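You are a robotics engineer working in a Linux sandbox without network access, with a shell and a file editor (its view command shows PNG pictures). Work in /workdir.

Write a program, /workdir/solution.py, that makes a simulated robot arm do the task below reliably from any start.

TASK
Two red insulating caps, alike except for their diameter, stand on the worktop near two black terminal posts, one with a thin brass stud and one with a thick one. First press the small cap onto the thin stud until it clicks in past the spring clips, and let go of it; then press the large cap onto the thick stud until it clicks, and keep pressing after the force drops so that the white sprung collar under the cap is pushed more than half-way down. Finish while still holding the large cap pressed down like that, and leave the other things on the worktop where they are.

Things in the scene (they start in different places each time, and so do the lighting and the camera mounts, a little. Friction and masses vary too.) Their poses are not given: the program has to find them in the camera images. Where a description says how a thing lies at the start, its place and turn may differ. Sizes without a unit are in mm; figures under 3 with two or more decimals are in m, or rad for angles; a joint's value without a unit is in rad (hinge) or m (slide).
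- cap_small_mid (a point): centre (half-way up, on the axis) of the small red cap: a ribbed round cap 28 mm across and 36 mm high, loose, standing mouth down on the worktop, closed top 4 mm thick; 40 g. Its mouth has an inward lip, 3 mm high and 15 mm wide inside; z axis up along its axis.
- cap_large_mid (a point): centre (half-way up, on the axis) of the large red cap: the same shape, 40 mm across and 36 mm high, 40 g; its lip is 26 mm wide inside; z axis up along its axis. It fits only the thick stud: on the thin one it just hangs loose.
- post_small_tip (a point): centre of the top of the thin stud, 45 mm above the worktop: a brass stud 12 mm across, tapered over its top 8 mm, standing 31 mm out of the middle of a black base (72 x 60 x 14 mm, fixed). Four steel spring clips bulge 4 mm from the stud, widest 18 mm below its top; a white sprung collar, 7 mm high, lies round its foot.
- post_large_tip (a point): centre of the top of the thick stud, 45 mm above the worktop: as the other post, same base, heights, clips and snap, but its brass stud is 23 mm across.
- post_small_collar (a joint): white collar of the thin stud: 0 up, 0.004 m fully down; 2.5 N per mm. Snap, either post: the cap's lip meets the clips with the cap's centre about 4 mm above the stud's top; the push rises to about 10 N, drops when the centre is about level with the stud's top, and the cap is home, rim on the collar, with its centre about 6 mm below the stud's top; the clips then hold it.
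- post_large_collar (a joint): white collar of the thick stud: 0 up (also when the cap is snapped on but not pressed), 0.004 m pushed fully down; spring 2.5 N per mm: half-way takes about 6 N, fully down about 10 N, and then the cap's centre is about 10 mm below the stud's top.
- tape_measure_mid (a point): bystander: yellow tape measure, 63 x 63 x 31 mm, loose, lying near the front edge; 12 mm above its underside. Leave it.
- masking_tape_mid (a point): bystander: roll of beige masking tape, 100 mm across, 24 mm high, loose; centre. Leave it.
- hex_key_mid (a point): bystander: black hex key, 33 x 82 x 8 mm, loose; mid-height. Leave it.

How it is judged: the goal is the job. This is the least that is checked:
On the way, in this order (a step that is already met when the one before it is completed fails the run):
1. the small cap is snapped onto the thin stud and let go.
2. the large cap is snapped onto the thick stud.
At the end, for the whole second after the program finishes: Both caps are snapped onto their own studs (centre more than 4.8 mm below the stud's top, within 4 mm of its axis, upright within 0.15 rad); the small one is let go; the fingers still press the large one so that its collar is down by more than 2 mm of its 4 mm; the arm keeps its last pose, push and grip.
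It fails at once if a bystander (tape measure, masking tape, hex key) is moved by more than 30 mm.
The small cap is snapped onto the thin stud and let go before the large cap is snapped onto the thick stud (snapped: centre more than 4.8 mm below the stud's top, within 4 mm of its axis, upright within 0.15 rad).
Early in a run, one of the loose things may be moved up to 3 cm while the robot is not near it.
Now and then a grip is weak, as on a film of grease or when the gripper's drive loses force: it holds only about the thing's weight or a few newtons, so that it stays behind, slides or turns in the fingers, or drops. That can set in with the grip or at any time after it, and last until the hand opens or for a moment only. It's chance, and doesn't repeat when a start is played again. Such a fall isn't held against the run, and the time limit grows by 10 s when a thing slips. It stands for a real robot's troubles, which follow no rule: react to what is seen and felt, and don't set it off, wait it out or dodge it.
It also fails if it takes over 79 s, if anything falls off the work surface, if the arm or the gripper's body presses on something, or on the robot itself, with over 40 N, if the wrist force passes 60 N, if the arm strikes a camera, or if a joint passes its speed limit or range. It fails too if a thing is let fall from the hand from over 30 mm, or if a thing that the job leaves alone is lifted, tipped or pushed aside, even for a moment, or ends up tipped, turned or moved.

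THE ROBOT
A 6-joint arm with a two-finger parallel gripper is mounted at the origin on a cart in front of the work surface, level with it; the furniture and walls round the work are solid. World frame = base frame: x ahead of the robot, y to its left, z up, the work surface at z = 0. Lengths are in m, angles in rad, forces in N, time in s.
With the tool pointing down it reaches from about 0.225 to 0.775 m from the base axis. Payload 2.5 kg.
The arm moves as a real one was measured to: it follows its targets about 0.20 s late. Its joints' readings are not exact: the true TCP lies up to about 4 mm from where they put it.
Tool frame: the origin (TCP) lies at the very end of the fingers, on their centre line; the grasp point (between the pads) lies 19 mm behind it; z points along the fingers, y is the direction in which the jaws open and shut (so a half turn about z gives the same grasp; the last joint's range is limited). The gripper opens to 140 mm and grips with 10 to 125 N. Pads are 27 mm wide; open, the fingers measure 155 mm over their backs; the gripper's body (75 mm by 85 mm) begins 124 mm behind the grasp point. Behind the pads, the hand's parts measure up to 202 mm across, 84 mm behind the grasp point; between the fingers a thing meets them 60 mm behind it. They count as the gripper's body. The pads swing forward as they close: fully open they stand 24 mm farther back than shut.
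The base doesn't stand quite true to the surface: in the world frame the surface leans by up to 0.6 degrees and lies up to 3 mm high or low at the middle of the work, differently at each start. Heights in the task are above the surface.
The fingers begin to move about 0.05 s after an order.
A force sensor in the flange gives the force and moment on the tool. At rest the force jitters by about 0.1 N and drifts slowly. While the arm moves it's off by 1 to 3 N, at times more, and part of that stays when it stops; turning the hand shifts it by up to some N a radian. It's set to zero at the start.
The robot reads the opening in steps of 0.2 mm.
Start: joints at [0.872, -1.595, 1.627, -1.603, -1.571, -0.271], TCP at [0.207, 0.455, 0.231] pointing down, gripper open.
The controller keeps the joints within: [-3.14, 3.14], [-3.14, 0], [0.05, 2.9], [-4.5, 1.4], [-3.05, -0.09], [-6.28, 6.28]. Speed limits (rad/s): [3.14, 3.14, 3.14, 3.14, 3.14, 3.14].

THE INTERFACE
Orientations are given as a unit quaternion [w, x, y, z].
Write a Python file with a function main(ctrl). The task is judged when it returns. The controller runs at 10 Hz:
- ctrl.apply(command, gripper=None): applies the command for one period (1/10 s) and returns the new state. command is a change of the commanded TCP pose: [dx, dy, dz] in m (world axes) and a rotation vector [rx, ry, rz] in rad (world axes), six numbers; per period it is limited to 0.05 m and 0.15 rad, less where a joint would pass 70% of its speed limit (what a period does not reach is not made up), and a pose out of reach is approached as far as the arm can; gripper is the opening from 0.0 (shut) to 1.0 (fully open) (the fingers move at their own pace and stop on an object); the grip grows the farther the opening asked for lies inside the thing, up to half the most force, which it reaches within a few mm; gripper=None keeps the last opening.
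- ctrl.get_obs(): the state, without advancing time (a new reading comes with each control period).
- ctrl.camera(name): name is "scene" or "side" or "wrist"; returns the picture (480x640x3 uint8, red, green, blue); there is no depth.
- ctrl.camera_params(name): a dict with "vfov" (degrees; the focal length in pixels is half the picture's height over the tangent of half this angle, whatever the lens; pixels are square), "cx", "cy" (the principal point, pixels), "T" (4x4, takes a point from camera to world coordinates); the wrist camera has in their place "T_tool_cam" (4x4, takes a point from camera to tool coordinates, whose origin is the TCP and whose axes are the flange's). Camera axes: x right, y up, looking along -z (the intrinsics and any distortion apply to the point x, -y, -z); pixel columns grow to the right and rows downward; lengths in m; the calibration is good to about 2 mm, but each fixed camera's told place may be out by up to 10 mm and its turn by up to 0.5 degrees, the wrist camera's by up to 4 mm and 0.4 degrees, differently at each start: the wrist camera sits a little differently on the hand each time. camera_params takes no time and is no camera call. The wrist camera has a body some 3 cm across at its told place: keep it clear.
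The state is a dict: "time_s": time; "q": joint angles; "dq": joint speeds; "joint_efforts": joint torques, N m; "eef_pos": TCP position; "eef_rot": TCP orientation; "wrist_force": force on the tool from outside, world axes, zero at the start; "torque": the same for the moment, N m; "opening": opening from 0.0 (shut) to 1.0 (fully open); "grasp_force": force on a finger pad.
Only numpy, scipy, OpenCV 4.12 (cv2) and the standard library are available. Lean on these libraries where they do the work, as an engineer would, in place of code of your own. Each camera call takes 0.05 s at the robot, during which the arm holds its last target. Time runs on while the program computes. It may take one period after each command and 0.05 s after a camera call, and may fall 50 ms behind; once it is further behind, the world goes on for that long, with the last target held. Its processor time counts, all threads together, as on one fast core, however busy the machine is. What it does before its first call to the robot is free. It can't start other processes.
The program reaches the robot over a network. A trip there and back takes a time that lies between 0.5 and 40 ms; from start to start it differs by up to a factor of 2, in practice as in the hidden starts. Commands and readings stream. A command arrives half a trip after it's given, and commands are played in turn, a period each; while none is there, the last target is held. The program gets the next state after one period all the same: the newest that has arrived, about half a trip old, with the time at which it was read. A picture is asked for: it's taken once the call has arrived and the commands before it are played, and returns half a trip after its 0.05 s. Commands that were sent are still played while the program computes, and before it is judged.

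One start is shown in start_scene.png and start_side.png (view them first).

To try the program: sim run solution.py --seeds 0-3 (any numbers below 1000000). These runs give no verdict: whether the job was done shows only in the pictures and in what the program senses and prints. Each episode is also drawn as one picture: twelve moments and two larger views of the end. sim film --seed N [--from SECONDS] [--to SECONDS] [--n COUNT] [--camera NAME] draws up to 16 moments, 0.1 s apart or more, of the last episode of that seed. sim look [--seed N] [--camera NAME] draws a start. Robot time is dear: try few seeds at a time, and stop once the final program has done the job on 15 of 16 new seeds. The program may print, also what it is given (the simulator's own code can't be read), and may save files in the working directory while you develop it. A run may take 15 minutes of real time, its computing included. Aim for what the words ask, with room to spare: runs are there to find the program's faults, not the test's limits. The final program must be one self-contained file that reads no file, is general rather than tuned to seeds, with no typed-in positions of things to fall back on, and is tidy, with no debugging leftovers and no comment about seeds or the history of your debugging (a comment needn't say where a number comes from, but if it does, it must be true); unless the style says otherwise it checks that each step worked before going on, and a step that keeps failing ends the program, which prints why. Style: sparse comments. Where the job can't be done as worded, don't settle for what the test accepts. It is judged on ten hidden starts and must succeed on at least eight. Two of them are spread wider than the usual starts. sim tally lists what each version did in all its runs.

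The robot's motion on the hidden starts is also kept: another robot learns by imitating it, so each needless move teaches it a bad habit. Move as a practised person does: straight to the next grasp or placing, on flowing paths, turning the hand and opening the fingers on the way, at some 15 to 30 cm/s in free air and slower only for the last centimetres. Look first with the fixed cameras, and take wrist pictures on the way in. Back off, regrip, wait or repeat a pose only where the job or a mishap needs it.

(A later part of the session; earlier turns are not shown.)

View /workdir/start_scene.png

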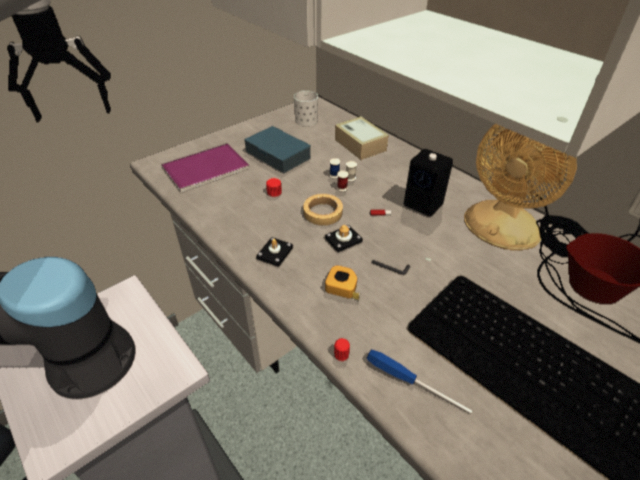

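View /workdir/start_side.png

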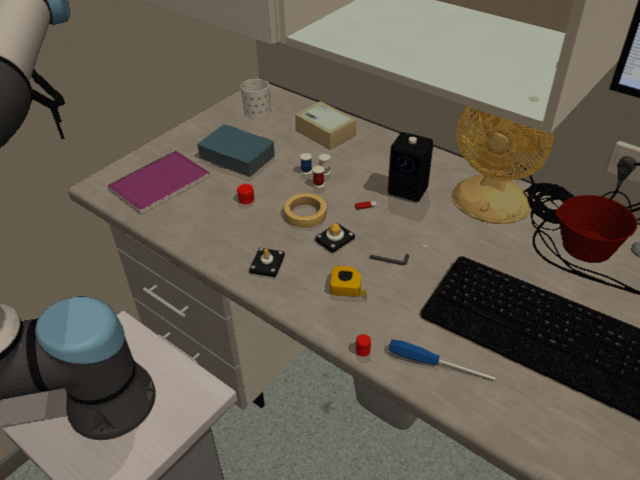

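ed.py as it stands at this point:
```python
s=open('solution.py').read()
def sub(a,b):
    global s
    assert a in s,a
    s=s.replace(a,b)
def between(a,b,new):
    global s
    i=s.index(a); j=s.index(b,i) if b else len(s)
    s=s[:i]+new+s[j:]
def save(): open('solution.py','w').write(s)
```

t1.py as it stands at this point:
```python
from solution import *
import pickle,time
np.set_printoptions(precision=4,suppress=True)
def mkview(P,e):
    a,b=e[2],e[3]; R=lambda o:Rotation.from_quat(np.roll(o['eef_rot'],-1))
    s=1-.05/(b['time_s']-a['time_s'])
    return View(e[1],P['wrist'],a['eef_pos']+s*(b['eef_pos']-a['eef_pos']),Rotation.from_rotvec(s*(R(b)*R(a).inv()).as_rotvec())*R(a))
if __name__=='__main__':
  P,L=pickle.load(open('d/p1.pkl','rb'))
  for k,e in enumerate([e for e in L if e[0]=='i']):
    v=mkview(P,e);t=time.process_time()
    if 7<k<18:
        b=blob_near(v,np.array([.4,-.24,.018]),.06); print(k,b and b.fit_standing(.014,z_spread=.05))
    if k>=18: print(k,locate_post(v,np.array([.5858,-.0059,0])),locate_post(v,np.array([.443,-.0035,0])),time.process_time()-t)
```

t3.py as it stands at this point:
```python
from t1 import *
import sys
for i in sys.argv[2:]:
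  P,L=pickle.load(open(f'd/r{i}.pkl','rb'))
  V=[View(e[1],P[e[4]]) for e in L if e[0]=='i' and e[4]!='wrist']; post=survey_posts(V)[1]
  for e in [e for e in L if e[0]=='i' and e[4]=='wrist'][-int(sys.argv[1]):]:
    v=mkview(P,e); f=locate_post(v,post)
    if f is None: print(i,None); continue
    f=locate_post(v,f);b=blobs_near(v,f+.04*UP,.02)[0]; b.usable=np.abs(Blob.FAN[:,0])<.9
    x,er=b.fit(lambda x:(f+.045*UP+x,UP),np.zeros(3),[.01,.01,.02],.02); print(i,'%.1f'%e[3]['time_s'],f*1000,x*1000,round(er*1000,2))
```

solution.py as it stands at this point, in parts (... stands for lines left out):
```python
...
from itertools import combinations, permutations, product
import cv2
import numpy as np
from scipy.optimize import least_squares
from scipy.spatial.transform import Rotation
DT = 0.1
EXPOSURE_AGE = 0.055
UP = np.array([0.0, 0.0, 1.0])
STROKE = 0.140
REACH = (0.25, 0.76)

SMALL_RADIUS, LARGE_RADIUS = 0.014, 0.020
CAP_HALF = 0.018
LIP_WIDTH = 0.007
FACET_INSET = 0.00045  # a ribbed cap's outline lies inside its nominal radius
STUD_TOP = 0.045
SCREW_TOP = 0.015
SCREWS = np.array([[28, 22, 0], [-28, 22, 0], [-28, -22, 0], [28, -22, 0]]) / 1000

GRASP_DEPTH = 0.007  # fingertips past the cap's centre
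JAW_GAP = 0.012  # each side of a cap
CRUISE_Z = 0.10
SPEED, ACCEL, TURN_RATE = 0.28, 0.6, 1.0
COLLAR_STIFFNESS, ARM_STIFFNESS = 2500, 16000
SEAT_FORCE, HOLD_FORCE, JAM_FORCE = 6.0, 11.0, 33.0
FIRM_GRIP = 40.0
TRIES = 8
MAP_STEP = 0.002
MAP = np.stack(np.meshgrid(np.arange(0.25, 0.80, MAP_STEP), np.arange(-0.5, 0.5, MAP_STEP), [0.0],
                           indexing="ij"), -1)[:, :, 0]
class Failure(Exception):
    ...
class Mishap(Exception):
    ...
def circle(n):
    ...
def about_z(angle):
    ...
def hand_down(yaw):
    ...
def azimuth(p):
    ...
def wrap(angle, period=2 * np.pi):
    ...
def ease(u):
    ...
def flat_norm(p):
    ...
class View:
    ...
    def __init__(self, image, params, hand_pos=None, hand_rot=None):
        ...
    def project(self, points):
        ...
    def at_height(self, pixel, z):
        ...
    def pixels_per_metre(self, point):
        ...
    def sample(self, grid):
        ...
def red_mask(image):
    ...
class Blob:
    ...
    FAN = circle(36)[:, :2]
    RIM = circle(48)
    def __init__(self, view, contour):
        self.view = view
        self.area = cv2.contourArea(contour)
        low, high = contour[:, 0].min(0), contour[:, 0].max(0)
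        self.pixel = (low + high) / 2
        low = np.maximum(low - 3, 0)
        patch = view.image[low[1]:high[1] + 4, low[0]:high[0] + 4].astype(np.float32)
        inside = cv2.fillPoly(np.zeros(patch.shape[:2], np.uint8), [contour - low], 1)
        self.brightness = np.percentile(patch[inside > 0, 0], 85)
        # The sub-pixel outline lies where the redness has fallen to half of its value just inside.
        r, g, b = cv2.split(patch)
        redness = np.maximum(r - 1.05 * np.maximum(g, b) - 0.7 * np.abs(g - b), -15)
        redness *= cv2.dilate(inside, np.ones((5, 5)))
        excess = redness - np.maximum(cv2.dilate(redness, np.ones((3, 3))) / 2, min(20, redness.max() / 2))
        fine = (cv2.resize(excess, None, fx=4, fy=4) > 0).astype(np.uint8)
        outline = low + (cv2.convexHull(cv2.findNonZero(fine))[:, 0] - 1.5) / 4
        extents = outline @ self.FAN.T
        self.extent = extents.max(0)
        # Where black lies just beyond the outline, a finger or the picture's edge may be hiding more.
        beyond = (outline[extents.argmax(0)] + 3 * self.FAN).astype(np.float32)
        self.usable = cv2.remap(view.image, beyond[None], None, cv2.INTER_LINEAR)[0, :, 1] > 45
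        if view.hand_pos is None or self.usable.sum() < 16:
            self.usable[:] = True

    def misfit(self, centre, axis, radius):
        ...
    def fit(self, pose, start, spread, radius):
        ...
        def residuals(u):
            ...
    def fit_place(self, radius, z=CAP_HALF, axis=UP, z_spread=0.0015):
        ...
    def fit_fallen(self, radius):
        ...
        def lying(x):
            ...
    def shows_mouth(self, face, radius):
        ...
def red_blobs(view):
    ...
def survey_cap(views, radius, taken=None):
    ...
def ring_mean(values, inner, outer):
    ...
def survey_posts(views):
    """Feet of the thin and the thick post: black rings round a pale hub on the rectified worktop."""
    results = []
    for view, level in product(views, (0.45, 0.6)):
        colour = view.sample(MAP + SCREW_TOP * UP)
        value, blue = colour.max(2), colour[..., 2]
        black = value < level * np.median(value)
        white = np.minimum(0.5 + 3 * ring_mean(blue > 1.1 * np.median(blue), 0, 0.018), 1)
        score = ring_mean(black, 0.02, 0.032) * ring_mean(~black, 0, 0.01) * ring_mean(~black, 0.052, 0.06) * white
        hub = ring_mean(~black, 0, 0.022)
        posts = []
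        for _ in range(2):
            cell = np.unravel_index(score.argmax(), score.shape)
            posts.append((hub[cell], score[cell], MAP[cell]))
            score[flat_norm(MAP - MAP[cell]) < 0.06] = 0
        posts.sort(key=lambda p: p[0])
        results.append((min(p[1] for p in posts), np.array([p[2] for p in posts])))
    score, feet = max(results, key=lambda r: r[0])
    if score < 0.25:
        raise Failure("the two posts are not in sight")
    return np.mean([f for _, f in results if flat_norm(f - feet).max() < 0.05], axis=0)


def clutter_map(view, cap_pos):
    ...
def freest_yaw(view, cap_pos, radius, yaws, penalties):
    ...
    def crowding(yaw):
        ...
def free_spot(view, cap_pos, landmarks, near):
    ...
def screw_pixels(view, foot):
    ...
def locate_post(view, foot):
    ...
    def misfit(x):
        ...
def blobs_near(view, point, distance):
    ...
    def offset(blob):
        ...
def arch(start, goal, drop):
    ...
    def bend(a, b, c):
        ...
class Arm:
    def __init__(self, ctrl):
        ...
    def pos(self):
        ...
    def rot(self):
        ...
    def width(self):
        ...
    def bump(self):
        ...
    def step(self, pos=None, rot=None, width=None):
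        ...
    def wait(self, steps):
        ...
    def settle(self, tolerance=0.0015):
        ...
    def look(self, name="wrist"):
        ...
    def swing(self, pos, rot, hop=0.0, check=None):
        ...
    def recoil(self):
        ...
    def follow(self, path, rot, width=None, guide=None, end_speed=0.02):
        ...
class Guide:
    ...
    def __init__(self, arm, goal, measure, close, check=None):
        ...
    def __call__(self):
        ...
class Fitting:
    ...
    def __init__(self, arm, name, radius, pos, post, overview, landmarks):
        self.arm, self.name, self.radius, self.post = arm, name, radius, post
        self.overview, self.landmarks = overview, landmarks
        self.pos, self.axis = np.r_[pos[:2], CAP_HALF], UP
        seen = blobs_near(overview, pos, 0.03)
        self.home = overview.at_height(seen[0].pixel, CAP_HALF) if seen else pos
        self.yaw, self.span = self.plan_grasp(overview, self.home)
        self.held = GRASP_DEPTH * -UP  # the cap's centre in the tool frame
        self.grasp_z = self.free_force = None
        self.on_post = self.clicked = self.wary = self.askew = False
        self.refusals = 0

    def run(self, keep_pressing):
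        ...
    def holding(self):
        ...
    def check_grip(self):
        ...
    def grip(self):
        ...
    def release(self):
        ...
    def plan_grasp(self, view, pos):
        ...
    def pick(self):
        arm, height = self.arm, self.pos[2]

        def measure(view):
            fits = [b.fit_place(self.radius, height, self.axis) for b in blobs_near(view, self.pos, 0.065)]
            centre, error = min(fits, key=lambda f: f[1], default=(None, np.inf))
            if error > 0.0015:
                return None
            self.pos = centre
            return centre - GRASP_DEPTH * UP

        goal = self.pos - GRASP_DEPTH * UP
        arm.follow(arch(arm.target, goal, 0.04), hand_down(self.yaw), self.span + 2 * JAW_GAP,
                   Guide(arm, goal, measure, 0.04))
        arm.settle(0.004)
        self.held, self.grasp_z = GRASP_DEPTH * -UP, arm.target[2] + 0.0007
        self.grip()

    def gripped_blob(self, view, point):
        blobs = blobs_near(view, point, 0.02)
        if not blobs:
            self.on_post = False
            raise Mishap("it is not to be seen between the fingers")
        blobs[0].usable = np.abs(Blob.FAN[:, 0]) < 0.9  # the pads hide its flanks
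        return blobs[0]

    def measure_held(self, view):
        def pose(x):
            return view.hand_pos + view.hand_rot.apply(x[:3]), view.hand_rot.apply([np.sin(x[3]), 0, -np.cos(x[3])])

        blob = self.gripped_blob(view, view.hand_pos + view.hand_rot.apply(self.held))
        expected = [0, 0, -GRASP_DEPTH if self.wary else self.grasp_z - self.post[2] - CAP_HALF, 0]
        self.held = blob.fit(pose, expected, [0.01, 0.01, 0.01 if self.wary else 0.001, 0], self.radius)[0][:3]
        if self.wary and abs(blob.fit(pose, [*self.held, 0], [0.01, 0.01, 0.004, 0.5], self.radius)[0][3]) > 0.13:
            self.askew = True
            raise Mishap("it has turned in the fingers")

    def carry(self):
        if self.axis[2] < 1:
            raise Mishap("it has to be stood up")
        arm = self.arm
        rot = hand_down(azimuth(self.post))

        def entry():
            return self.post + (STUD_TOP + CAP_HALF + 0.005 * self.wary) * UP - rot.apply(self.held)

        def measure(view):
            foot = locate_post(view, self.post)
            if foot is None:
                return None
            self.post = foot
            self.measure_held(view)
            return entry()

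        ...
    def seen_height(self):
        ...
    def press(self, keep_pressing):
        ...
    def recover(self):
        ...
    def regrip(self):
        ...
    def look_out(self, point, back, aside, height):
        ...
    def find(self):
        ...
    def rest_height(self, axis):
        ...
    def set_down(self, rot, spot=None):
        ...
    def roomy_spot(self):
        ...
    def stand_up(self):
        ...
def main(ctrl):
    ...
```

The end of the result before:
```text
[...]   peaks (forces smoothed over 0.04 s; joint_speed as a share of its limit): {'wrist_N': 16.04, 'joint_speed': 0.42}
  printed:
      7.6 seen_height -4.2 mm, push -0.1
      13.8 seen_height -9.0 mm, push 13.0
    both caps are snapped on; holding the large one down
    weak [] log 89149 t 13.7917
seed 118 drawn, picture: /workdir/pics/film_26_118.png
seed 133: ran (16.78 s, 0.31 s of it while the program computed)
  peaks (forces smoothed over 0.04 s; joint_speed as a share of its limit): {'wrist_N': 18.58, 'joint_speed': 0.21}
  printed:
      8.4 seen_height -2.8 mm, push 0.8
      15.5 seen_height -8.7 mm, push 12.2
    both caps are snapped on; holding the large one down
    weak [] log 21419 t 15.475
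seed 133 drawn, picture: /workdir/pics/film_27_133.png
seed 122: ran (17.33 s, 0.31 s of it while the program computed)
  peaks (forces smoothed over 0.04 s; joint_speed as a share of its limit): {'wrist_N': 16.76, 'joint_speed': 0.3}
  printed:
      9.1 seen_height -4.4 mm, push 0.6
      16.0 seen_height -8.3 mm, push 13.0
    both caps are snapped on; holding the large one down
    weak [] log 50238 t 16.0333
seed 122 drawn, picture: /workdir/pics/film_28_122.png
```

```bash
cd /workdir; python3 - <<'E'
from ed import *
sub("for view, level in product(views, (0.45, 0.6)):","for view, (level, trust) in product(views, ((0.45, 1.0), (0.6, 0.65))):")
sub("results.append((min(p[1]","results.append((trust * min(p[1]")
save()
E
cat > t6.py <<'E'
import solution
from t1 import *
np.set_printoptions(precision=1)
for i in (52802,89149,21419,50238,67488,88690,19945,24742,31837,87673):
  P,L=pickle.load(open(f'd/r{i}.pkl','rb'))
  posts=survey_posts([View(e[1],P[e[4]]) for e in L if e[0]=='i' and e[4]!='wrist'])
  V=[mkview(P,e) for e in L if e[0]=='i' and e[4]=='wrist']
  for post,r in zip(posts,(.014,.02)):
    v=[v for v in V if flat_norm(v.hand_pos-post)<.03 and v.hand_pos[2]<.045][-1]
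    f=locate_post(v,post)
    if f is None: print(i,r,None,end=' | '); continue
    f=locate_post(v,f);b=blobs_near(v,f+.04*UP,.02)[0]; b.usable=np.abs(Blob.FAN[:,0])<.9; o=[]
    for solution.FACET_INSET in (.00045,.0003,.0002):
        o.append(b.fit(lambda x:(f+.045*UP+x,UP),np.zeros(3),[.0007,.0007,.01],r)[0][2]*1000)
    print(i,r,np.array(o),'survey err',(post-f)[:2]*1000,end=' | ')
  print()
E
python3 t6.py
```

```text
52802 0.014 [-4.3 -5.5 -6.3] survey err [-8.1 -6.3] | 52802 0.02 [ -9.5 -10.6 -11.3] survey err [-9.4 -6. ] | 
89149 0.014 [-4.2 -5.5 -6.3] survey err [-8.1 -8.9] | 89149 0.02 [ -9.  -10.1 -10.8] survey err [ -4.8 -13.6] | 
21419 0.014 [-2.8 -4.  -4.9] survey err [-4.5 -9.6] | 21419 0.02 [ -8.7  -9.7 -10.5] survey err [-4.7 -3.5] | 
50238 0.014 [-4.4 -5.6 -6.4] survey err [ 2.3 -9.2] | 50238 0.02 [ -8.3  -9.3 -10. ] survey err [ 1.7 -7.7] | 
67488 0.014 [-5.2 -6.5 -7.3] survey err [-9.9 -1.2] | 67488 0.02 [ -9.  -10.1 -10.8] survey err [-8.2  0.5] | 
88690 0.014 [ -8.5  -9.7 -10.5] survey err [-4.2 -6.9] | 88690 0.02 [-7.9 -9.  -9.7] survey err [-5.6 -9.4] | 
19945 0.014 [-4.1 -5.3 -6.1] survey err [-6.2  1. ] | 19945 0.02 [ -9.6 -10.7 -11.4] survey err [-6.   3.1] | 
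24742 0.014 [-3.9 -5.1 -5.8] survey err [-9.5  7.7] | 24742 0.02 [-5.7 -6.6 -7.2] survey err [-12.2   5.5] | 
31837 0.014 [-5.6 -6.8 -7.6] survey err [8.5 9.7] | 31837 0.02 [ -9.5 -10.6 -11.3] survey err [9.  7.8] | 
87673 0.014 [-4.7 -5.9 -6.8] survey err [-6.7  1.8] | 87673 0.02 [ -9.2 -10.3 -11. ] survey err [-4.8  0.7] |
```

```bash
cd /workdir; sed -i 's/^FACET_INSET = 0.00045/FACET_INSET = 0.0003/' solution.py; cat > t7.py <<'E'
from t1 import *
np.set_printoptions(precision=1,linewidth=200)
P,L=pickle.load(open('d/r24742.pkl','rb'))
V=[mkview(P,e) for e in L if e[0]=='i' and e[4]=='wrist'];out=[]
for v in V[-3:]:
    b=blobs_near(v,v.hand_pos+.007*UP,.02)[0]; b.usable=np.abs(Blob.FAN[:,0])<.9
    x,e=b.fit_place(.02,v.hand_pos[2]+.007); print(e,b.misfit(x,UP,.02))
    im=cv2.resize(v.image[210:370,280:440,::-1],None,fx=4,fy=4,interpolation=0)
    cv2.drawContours(im,cv2.findContours(cv2.resize(red_mask(v.image)[210:370,280:440],None,fx=4,fy=4,interpolation=0),0,1)[0],-1,(0,255,0)); out.append(im)
cv2.imwrite('m.png',np.hstack(out))
E
python3 t7.py
```

View /workdir/m.png

```text
0.00031658519474370194 [-2.2 -1.8 -0.1  0.3  0.8  0.3  0.7  0.2  0.5 -0.1  0.1 -0.2 -0.6 -0.2 -0.4  0.2 -0.1  0.5 -0.   0.5  0.1  0.3  0.3  0.3 -0.1 -0.3]
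0.00045124616934154327 [-2.4 -1.6  0.4  0.1  0.7  0.2  0.6  0.2  0.5  0.1  0.3 -1.9 -2.7 -0.4 -0.5  0.4  0.2  0.6  0.   0.5  0.2  0.3  0.2  0.3 -0.2 -1. ]
0.0005888764255723201 [-1.9 -1.6 -0.7  1.3  2.   1.6  1.7 -0.2 -0.9 -1.2 -0.6 -1.9 -2.2 -0.  -0.1  0.2 -0.2  0.4 -0.1  0.1 -0.1  0.1 -0.4 -0.3 -0.7 -3.2]
```

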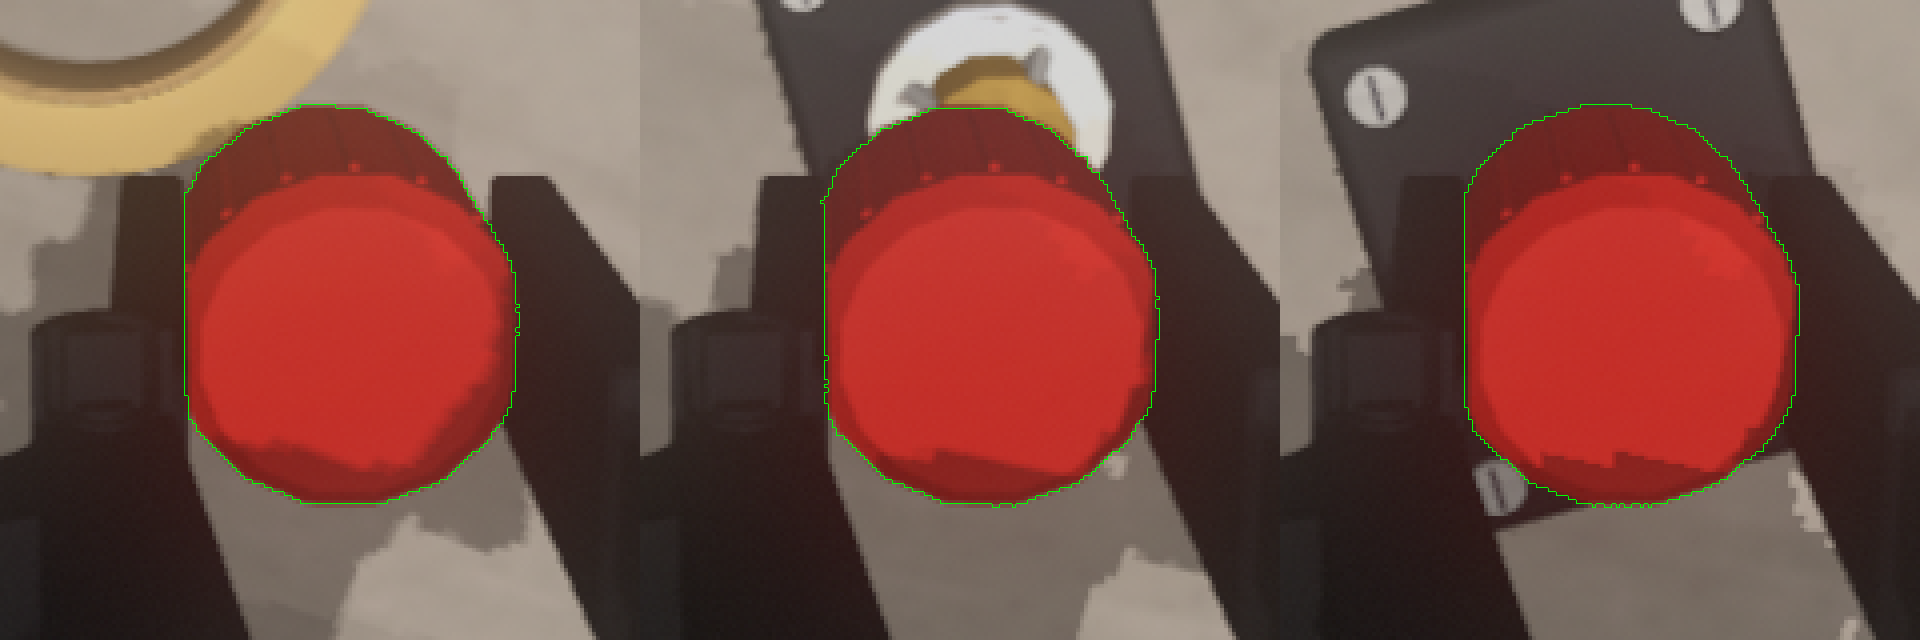

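```bash
cd /workdir; python3 - <<'E'
from ed import *
sub("np.maximum(cv2.dilate(redness, np.ones((3, 3))) / 2, min(20, redness.max() / 2))","np.maximum(cv2.dilate(redness, np.ones((3, 3))), np.percentile(redness[inside > 0], 15)) / 2")
sub("        excess = redness - np.maximum(cv2.dilate(redness, np.ones((3, 3))), np.percentile(redness[inside > 0], 15)) / 2\n        fine = (cv2.resize(excess,",
"        full = np.maximum(cv2.dilate(redness, np.ones((3, 3))), np.percentile(redness[inside > 0], 15))\n        fine = (cv2.resize(redness - full / 2,")
between("    def measure_held","    def carry",'''    def measure_held(self, view):
        """Update where the cap sits in the hand; false if the picture does not tell."""
        def pose(x):
            return view.hand_pos + view.hand_rot.apply(x[:3]), view.hand_rot.apply([np.sin(x[3]), 0, -np.cos(x[3])])

        blob = self.gripped_blob(view, view.hand_pos + view.hand_rot.apply(self.held))
        expected = [0, 0, -GRASP_DEPTH if self.wary else self.grasp_z - self.post[2] - CAP_HALF, 0]
        straight, error = blob.fit(pose, expected, [0.01, 0.01, 0.01 if self.wary else 0.001, 0], self.radius)
        if self.wary:
            tilted, error = blob.fit(pose, straight, [0.01, 0.01, 0.004, 0.5], self.radius)
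            if abs(tilted[3]) > 0.13 and error < 0.001:
                self.askew = True
                raise Mishap("it has turned in the fingers")
        if error > (0.001 if self.wary else 0.0006):
            self.wary = True
            return False
        self.held = straight[:3]
        return True

''')
sub("            self.measure_held(view)\n            return entry()","            return entry() if self.measure_held(view) else None")
sub("        self.on_post = self.clicked = self.wary = self.askew = False\n","        self.on_post = self.clicked = self.askew = False\n        self.wary = False  # the cap may have shifted in the fingers\n")
sub("self.held, self.grasp_z = GRASP_DEPTH * -UP, arm.target[2] + 0.0007\n        self.grip()","self.held = GRASP_DEPTH * -UP\n        self.grip()\n        self.grasp_z = arm.pos[2]")
save()
E
python3 t6.py | cut -c1-130; sed -n '/^# -* motion/,$p' solution.py; awk 'length>120' solution.py
```

```text
52802 0.014 [-4.4 -5.6 -6.4] survey err [-8.1 -6.3] | 52802 0.02 [ -9.6 -10.6 -11.3] survey err [-9.4 -6. ] | 
89149 0.014 [-4.3 -5.5 -6.3] survey err [-8.1 -8.9] | 89149 0.02 [ -9.1 -10.2 -10.9] survey err [ -4.8 -13.6] | 
21419 0.014 [-2.9 -4.2 -5. ] survey err [-4.5 -9.6] | 21419 0.02 [ -8.9  -9.9 -10.6] survey err [-4.7 -3.5] | 
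50238 0.014 [-4.4 -5.6 -6.4] survey err [ 2.3 -9.2] | 50238 0.02 [ -8.8  -9.9 -10.6] survey err [ 1.7 -7.7] | 
67488 0.014 [-5.3 -6.6 -7.4] survey err [-9.9 -1.2] | 67488 0.02 [ -9.1 -10.2 -10.9] survey err [-8.2  0.5] | 
88690 0.014 [ -8.6  -9.8 -10.7] survey err [-4.2 -6.9] | 88690 0.02 [-8.1 -9.1 -9.9] survey err [-5.6 -9.4] | 
19945 0.014 [-4.1 -5.3 -6.1] survey err [-6.2  1. ] | 19945 0.02 [ -9.7 -10.8 -11.5] survey err [-6.   3.1] | 
24742 0.014 [-4.6 -5.8 -6.5] survey err [-9.5  7.7] | 24742 0.02 [ -8.9 -10.  -10.7] survey err [-12.2   5.5] | 
31837 0.014 [-5.7 -6.9 -7.7] survey err [8.5 9.7] | 31837 0.02 [ -9.6 -10.7 -11.3] survey err [9.  7.8] | 
87673 0.014 [-4.7 -6.  -6.8] survey err [-6.7  1.8] | 87673 0.02 [ -9.4 -10.5 -11.2] survey err [-4.8  0.7] | 
# ---------------------------------------------------------------- motion

def arch(start, goal, drop):
    """A path that leaves straight up, crosses above the clutter and ends straight down by `drop`."""
    first, last = start + np.clip(0.08 - start[2], 0, 0.025) * UP, goal + drop * UP
    height = min(CRUISE_Z, last[2] + 0.01 + flat_norm(goal - start))
    over_first, over_last = np.r_[start[:2], max(first[2], height)], np.r_[goal[:2], max(last[2], height)]
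    across = over_last - over_first
    cut = across * min(0.5, 0.07 / max(np.linalg.norm(across), 1e-6))
    t = np.linspace(0, 1, 20)[:, None]

    def bend(a, b, c):
        return (1 - t) ** 2 * a + 2 * t * (1 - t) * b + t ** 2 * c

    return np.vstack([start, bend(first, over_first, over_first + cut), bend(over_last - cut, over_last, last), goal])


class Arm:
    def __init__(self, ctrl):
        self.ctrl = ctrl
        self.obs = ctrl.get_obs()
        self.target, self.target_rot = self.pos, self.rot
        self.forces = [np.array(self.obs["wrist_force"])]

    @property
    def pos(self):
        return np.array(self.obs["eef_pos"])

    @property
    def rot(self):
        return Rotation.from_quat(np.roll(self.obs["eef_rot"], -1))

    @property
    def width(self):
        return self.obs["opening"] * STROKE

    @property
    def bump(self):
        """The recent rise in upward force; the sensor's zero wanders too much for the force itself to tell."""
        return self.forces[-1][2] - min(f[2] for f in self.forces[-4:])

    def step(self, pos=None, rot=None, width=None):
        pos = self.target if pos is None else pos
        rot = self.target_rot if rot is None else rot
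        command = np.r_[pos - self.target, (rot * self.target_rot.inv()).as_rotvec()]
        self.obs = self.ctrl.apply(command, None if width is None else width / STROKE)
        self.target, self.target_rot = pos, rot
        self.forces.append(np.array(self.obs["wrist_force"]))

    def wait(self, steps):
        for _ in range(steps):
            self.step()

    def settle(self, tolerance=0.0015):
        for _ in range(8):
            if np.linalg.norm(self.pos - self.target) < tolerance:
                break
            self.step()

    def look(self, name="wrist"):
        time, pos, rot = self.obs["time_s"], self.pos, self.rot
        image, params = self.ctrl.camera(name), self.ctrl.camera_params(name)
        self.obs = self.ctrl.get_obs()
        if name != "wrist":
            return View(image, params)
        share = 1 - EXPOSURE_AGE / max(self.obs["time_s"] - time, EXPOSURE_AGE)
        turn = Rotation.from_rotvec(share * (self.rot * rot.inv()).as_rotvec())
        return View(image, params, pos + share * (self.pos - pos), turn * rot)

    def swing(self, pos, rot, hop=0.0, check=None):
        """Turn the hand close to the worktop, giving way upwards if it touches."""
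        start, start_rot = self.target, self.target_rot
        turn = (rot * start_rot.inv()).as_rotvec()
        steps = max(4, int(np.linalg.norm(turn) / (0.85 * TURN_RATE * DT)))
        floor = -np.inf
        for u in ease(np.minimum(np.arange(1, steps + 3) / steps, 1)):
            if check:
                check()
            if self.bump > 18:
                self.recoil()
            if self.bump > 8:
                floor = self.pos[2]
            point = start + u * (pos - start) + hop * np.sin(np.pi * u) * UP
            self.step(np.r_[point[:2], max(point[2], floor)], Rotation.from_rotvec(u * turn) * start_rot)

    def recoil(self):
        self.step(self.pos + 0.004 * UP)
        raise Mishap("something is in the way")

    def follow(self, path, rot, width=None, guide=None, end_speed=0.02):
        """Run along a path, turning on the way.

        guide() gives the latest goal and whether it is certain; the last leg is entered only once it is.
        """
        lengths = np.r_[0, np.cumsum(np.linalg.norm(np.diff(path, axis=0), axis=1) + 1e-9)]
        gate, total = lengths[-2:]
        start_rot, start_width = self.target_rot, self.width
        turn = (rot * start_rot.inv()).as_rotvec()
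        turn_from, turn_to = (lengths[1], lengths[1] + 0.8 * (gate - lengths[1])) if len(path) > 2 else (0, total)
        turning_speed = TURN_RATE * (turn_to - turn_from) / max(1.3 * np.linalg.norm(turn), 1e-9)
        s, speed, waited = 0.0, 0.0, 0
        shift, lack = np.zeros(3), np.zeros(3)
        while s < total or np.linalg.norm(lack) > 0.001:
            goal, certain = guide() if guide else (path[-1], True)
            lack = goal - path[-1] - shift
            shift = shift + lack * min(0.6, 0.012 / max(np.linalg.norm(lack), 1e-9))
            cleared = s > gate or (certain and np.linalg.norm(lack) < 0.005)
            end, last_speed = (total, end_speed) if cleared else (gate, 0.04)
            braking = min(np.sqrt(last_speed ** 2 + ACCEL * (end - s)), last_speed + 4 * (end - s))
            speed = min(SPEED, speed + ACCEL * DT, braking)
            ahead = min(s + speed * DT, end)
            if s < turn_to and np.linalg.norm(turn) > TURN_RATE * DT:
                ahead = min(ahead, max(s, turn_from) + turning_speed * DT)
            speed, s = (ahead - s) / DT, ahead
            waited += not cleared and s == gate
            if s > gate and self.bump > 12:
                self.recoil()
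            if waited > 10:
                raise Mishap("the wrist camera does not find its target")
            u = ease(np.clip((s - turn_from) / (turn_to - turn_from), 0, 1))
            self.step(np.array([np.interp(s, lengths, c) for c in path.T]) + shift,
                      Rotation.from_rotvec(u * turn) * start_rot,
                      None if width is None else min(STROKE, start_width + u * (width - start_width)))


class Guide:
    """Corrects a goal from wrist pictures on the way in: one from afar, then close up until two agree."""

    def __init__(self, arm, goal, measure, close, check=None):
        self.arm, self.goal, self.measure, self.close, self.check = arm, goal, measure, close, check
        self.seen = self.certain = self.skip = False

    def __call__(self):
        if self.check:
            self.check()
        due = not self.certain and flat_norm(self.goal - self.arm.pos) < (self.close if self.seen else 0.12)
        self.skip = due and not self.skip
        if self.skip:
            goal = self.measure(self.arm.look())
            if goal is not None:
                self.certain = self.seen and np.linalg.norm(goal - self.goal) < 0.004
                self.goal, self.seen = goal, True
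        return self.goal, self.certain


# ---------------------------------------------------------------- the job

class Fitting:
    """Brings one cap onto its post."""

    def __init__(self, arm, name, radius, pos, post, overview, landmarks):
        self.arm, self.name, self.radius, self.post = arm, name, radius, post
        self.overview, self.landmarks = overview, landmarks
        self.pos, self.axis = np.r_[pos[:2], CAP_HALF], UP
        seen = blobs_near(overview, pos, 0.03)
        self.home = overview.at_height(seen[0].pixel, CAP_HALF) if seen else pos
        self.yaw, self.span = self.plan_grasp(overview, self.home)
        self.held = GRASP_DEPTH * -UP  # the cap's centre in the tool frame
        self.grasp_z = self.free_force = None
        self.on_post = self.clicked = self.askew = False
        self.wary = False  # the cap may have shifted in the fingers
        self.refusals = 0

    def run(self, keep_pressing):
        reason = None
        for _ in range(TRIES):
            try:
                if reason is None:
                    self.pick()
                else:
                    self.recover()
                if not self.on_post:
                    self.carry()
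                self.press(keep_pressing)
                return
            except Mishap as mishap:
                reason, self.wary = str(mishap), True
                print(f"{self.name} cap: {reason}")
        raise Failure(f"the {self.name} cap is not fitted after {TRIES} tries: {reason}")

    def holding(self):
        return abs(self.arm.width - self.span) < 0.007

    def check_grip(self):
        if not self.holding():
            raise Mishap("it is not in the fingers")
        self.pos = self.arm.pos + self.arm.rot.apply(self.held)
        self.wary |= self.arm.obs["grasp_force"] < FIRM_GRIP

    def grip(self):
        """Close on the cap, and once more if the grip comes up weak."""
        arm = self.arm
        for again in (False, True):
            if again:
                self.release()
            for count in range(6):
                before = arm.width
                arm.step(width=self.span - 0.012)
                if arm.obs["grasp_force"] > FIRM_GRIP or (count and abs(arm.width - before) < 0.0003):
                    break
            self.check_grip()
            if arm.obs["grasp_force"] > FIRM_GRIP:
                break

    def release(self):
        self.arm.step(self.arm.pos, width=self.span + 2 * JAW_GAP)
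        self.arm.step()

    def plan_grasp(self, view, pos):
        """The hand's yaw and the width it closes on: across the cap or, if that is blocked, on its ends."""
        radial = azimuth(pos)
        if self.axis[2]:
            turns = np.radians(np.arange(-90, 91, 10))
            return freest_yaw(view, pos, self.radius, radial + turns, 4 * np.abs(turns)), 2 * self.radius
        across, endwise = radial + wrap(azimuth(self.axis) - radial + np.array([0, np.pi / 2]), np.pi)
        yaw = freest_yaw(view, pos, self.radius, [across, endwise], [0, 15])
        return yaw, 2 * (self.radius if yaw == across else CAP_HALF)

    def pick(self):
        arm, height = self.arm, self.pos[2]

        def measure(view):
            fits = [b.fit_place(self.radius, height, self.axis) for b in blobs_near(view, self.pos, 0.065)]
            centre, error = min(fits, key=lambda f: f[1], default=(None, np.inf))
            if error > 0.0015:
                return None
            self.pos = centre
            return centre - GRASP_DEPTH * UP

        goal = self.pos - GRASP_DEPTH * UP
        arm.follow(arch(arm.target, goal, 0.04), hand_down(self.yaw), self.span + 2 * JAW_GAP,
                   Guide(arm, goal, measure, 0.04))
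        arm.settle(0.004)
        self.held = GRASP_DEPTH * -UP
        self.grip()
        self.grasp_z = arm.pos[2]

    def gripped_blob(self, view, point):
        blobs = blobs_near(view, point, 0.02)
        if not blobs:
            self.on_post = False
            raise Mishap("it is not to be seen between the fingers")
        blobs[0].usable = np.abs(Blob.FAN[:, 0]) < 0.9  # the pads hide its flanks
        return blobs[0]

    def measure_held(self, view):
        """Update where the cap sits in the hand; false if the picture does not tell."""
        def pose(x):
            return view.hand_pos + view.hand_rot.apply(x[:3]), view.hand_rot.apply([np.sin(x[3]), 0, -np.cos(x[3])])

        blob = self.gripped_blob(view, view.hand_pos + view.hand_rot.apply(self.held))
        expected = [0, 0, -GRASP_DEPTH if self.wary else self.grasp_z - self.post[2] - CAP_HALF, 0]
        straight, error = blob.fit(pose, expected, [0.01, 0.01, 0.01 if self.wary else 0.001, 0], self.radius)
        if self.wary:
            tilted, error = blob.fit(pose, straight, [0.01, 0.01, 0.004, 0.5], self.radius)
            if abs(tilted[3]) > 0.13 and error < 0.001:
                self.askew = True
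                raise Mishap("it has turned in the fingers")
        if error > (0.001 if self.wary else 0.0006):
            self.wary = True
            return False
        self.held = straight[:3]
        return True

    def carry(self):
        if self.axis[2] < 1:
            raise Mishap("it has to be stood up")
        arm = self.arm
        rot = hand_down(azimuth(self.post))

        def entry():
            return self.post + (STUD_TOP + CAP_HALF + 0.005 * self.wary) * UP - rot.apply(self.held)

        def measure(view):
            foot = locate_post(view, self.post)
            if foot is None:
                return None
            self.post = foot
            return entry() if self.measure_held(view) else None

        arm.follow(arch(arm.target, entry(), 0.012), rot,
                   guide=Guide(arm, entry(), measure, 0.02, self.check_grip), end_speed=0.035)
        self.free_force = np.mean(arm.forces[-3:], axis=0)

    def seen_height(self):
        """How far the centre of the cap on the post lies above the stud's top, by the wrist camera."""
        view = self.arm.look()
        foot = locate_post(view, self.post)
        top = (self.post if foot is None or flat_norm(foot - self.post) > 0.004 else foot) + STUD_TOP * UP
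        blob = self.gripped_blob(view, top)
        return blob.fit(lambda x: (top + x, UP), np.zeros(3), [0.0007, 0.0007, 0.01], self.radius)[0][2]

    def press(self, keep_pressing):
        """Push past the clips and on to the collar, giving way to side forces."""
        arm = self.arm
        level = self.post[2] + STUD_TOP - arm.target_rot.apply(self.held)[2]
        wanted = HOLD_FORCE if keep_pressing else SEAT_FORCE
        peak, peak_height, steady = 0.0, 0.001, 0
        for _ in range(60):
            self.check_grip()
            force, height = arm.forces[-1] - self.free_force, arm.pos[2] - level
            push = force[2]
            self.on_post |= height < 0.009
            if push > (JAM_FORCE if self.on_post else 12):
                arm.step(arm.pos + 0.003 * UP)
                self.refusals += not self.on_post
                raise Mishap("it jams on the stud")
            if height < 0.004 and arm.obs["grasp_force"] < FIRM_GRIP:
                raise Mishap("the grip is too weak to press")
            if not self.clicked:
                if push > peak and self.on_post:
                    peak, peak_height = push, height
                self.clicked = peak > 6 and push < 0.3 * peak
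            if height < (max(peak_height - 0.015, -0.018) if self.clicked else -0.006):
                raise Mishap("the fingers slide on it")
            steady = steady + 1 if self.clicked and push > wanted - 2.5 else 0
            if steady > (3 if keep_pressing else 0):
                break
            if self.clicked:
                depth = max(wanted - push, 0) / COLLAR_STIFFNESS + wanted / ARM_STIFFNESS
                down = np.clip(arm.target[2] - (arm.pos[2] - depth), -0.0005, 0.0015)
            elif arm.target[2] - level > 0.005 and not self.wary:
                down = 0.003
            else:
                down = 0.0015 if push < 18 else 0.0006
            give = 4e-5 * np.sign(force[:2]) * np.clip(np.abs(force[:2]) - 1, 0, 10)
            arm.step(arm.target + np.r_[give, -down])
        else:
            raise Mishap("the push does not settle")
        if not keep_pressing:
            self.release()
        if self.seen_height() > (-0.004 if keep_pressing else -0.001):
            raise Mishap("it has not gone past the clips")
        if keep_pressing and arm.obs["grasp_force"] < FIRM_GRIP:
            raise Mishap("the grip is too weak to press")

    def recover(self):
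        """Get the cap into a good grip again."""
        arm = self.arm
        if self.on_post:
            self.regrip()
            return
        if arm.target_rot.apply(UP)[2] > -0.99 and self.holding():
            arm.swing(np.r_[arm.target[:2], min(arm.target[2], self.post[2] + 0.03)], arm.target_rot)
            self.release()
        elif self.holding():
            if self.refusals > 1:  # a cap that twice will not start on the stud is taken to be upside down
                self.axis, self.refusals = -UP, 0
            if self.axis[2] == 1 and not self.askew:
                self.look_out(self.post, 0.05, 0.0, 0.12)
                return
            self.stand_up()
        elif arm.pos[2] > 0.04 and arm.obs["grasp_force"] > 0.5:
            self.set_down(arm.target_rot)
        else:
            arm.step(width=self.span + 2 * JAW_GAP)
        self.find()
        self.pick()

    def regrip(self):
        arm = self.arm
        self.release()
        height = self.seen_height()
        self.clicked = height < -0.001
        self.held[2] = -GRASP_DEPTH
        arm.swing(np.r_[arm.target[:2], self.post[2] + STUD_TOP + height - GRASP_DEPTH], arm.target_rot)
        self.free_force = np.mean(arm.forces[-2:], axis=0)
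        self.grip()

    def look_out(self, point, back, aside, height):
        """Move to where the wrist camera sees a point clear of the fingers."""
        rot = hand_down(azimuth(point))
        goal = np.r_[point[:2], height] - rot.apply([back, aside, 0])
        goal[:2] *= np.clip(flat_norm(goal), REACH[0] + 0.05, REACH[1] - 0.12) / flat_norm(goal)
        self.arm.follow(arch(self.arm.target, goal, 0), rot)

    def find(self):
        """See where and how the cap has come to rest."""
        arm = self.arm
        guess = np.r_[self.pos[:2], CAP_HALF]
        places = [guess, *(guess + about_z(azimuth(guess)).apply(-0.15 * circle(4)))]
        for _ in range(7):
            if not places:
                break
            place, last = places.pop(0), None
            self.look_out(place, 0.06, 0.08 * np.sign(azimuth(arm.pos) - azimuth(place)), 0.15)
            for _ in range(12):
                arm.wait(3)
                view = arm.look()
                fits = [b.fit_fallen(self.radius) for b in blobs_near(view, place, 0.4)[:4]]
                fits = [f for f in fits if f[0] < 0.0008 and -0.005 < f[1][2] < 0.065]
                if not fits:
                    break
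                _, pos, axis = min(fits, key=lambda f: f[0])
                if flat_norm(pos) > REACH[1]:
                    raise Failure(f"the {self.name} cap has rolled out of reach")
                if flat_norm(pos - place) > 0.07:
                    places.insert(0, pos)
                    break
                rest = self.post[2] + self.rest_height(axis)
                if pos[2] < rest + 0.008:
                    pos = view.at_height(view.project(pos), rest)
                if last is not None and flat_norm(pos - last) < 0.0015:
                    self.pos, self.axis = pos, axis
                    self.yaw, self.span = self.plan_grasp(view, pos)
                    return
                last = pos
        raise Failure(f"the {self.name} cap is not to be found")

    def rest_height(self, axis):
        return CAP_HALF if abs(axis[2]) > 0.5 else self.radius

    def set_down(self, rot, spot=None):
        """Put the held cap on a free part of the worktop."""
        arm = self.arm
        spot = self.roomy_spot() if spot is None else spot
        goal = spot + (self.rest_height(self.axis) + 0.003) * UP - rot.apply(self.held)
        arm.follow(arch(arm.target, goal, 0.03), rot)
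        arm.settle()
        self.release()
        self.pos, self.askew = spot, False

    def roomy_spot(self):
        return free_spot(self.overview, self.home, self.landmarks, self.arm.pos) + self.post[2] * UP

    def stand_up(self):
        """Set the held cap down and turn it upright in quarter turns, with the hand leaning to either side."""
        arm = self.arm
        spot = self.roomy_spot()
        if self.axis[2] == 1 or self.span != 2 * self.radius:
            self.set_down(hand_down(azimuth(spot)), spot)
            return
        yaw = azimuth(arm.target_rot.apply([1, 0, 0]))
        rot = hand_down(azimuth(spot) + np.copysign(np.pi / 2, wrap(yaw - azimuth(spot))))
        axis = (rot * arm.target_rot.inv()).apply(self.axis)
        self.set_down(rot, spot)
        hinge = rot.apply([0, 1, 0])
        eighth = Rotation.from_rotvec(np.copysign(np.pi / 4, np.cross(axis, UP) @ hinge) * hinge)
        while axis[2] < 0.5:
            arm.swing(spot + 0.015 * UP, eighth.inv() * rot)
            self.held = arm.target_rot.inv().apply(spot + self.rest_height(axis) * UP - arm.target)
            self.grip()
            axis = (eighth * eighth).apply(axis)
            arm.swing(spot + (self.rest_height(axis) + 0.004) * UP - (eighth * rot).apply(self.held), eighth * rot,
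                      hop=0.02, check=self.check_grip)
            self.release()
        arm.swing(spot + 0.07 * UP, rot)


def main(ctrl):
    arm = Arm(ctrl)
    try:
        views = [arm.look("scene"), arm.look("side")]
        thin, thick = survey_posts(views)
        large = survey_cap(views, LARGE_RADIUS)
        small = survey_cap(views, SMALL_RADIUS, taken=large)
        landmarks = [thin, thick, small, large]
        first = Fitting(arm, "small", SMALL_RADIUS, small, thin, views[0], landmarks)
        second = Fitting(arm, "large", LARGE_RADIUS, large, thick, views[0], landmarks)
        first.run(keep_pressing=False)
        second.run(keep_pressing=True)
        print("both caps are snapped on; holding the large one down")
    except Failure as failure:
        print(f"stopped: {failure}")
```

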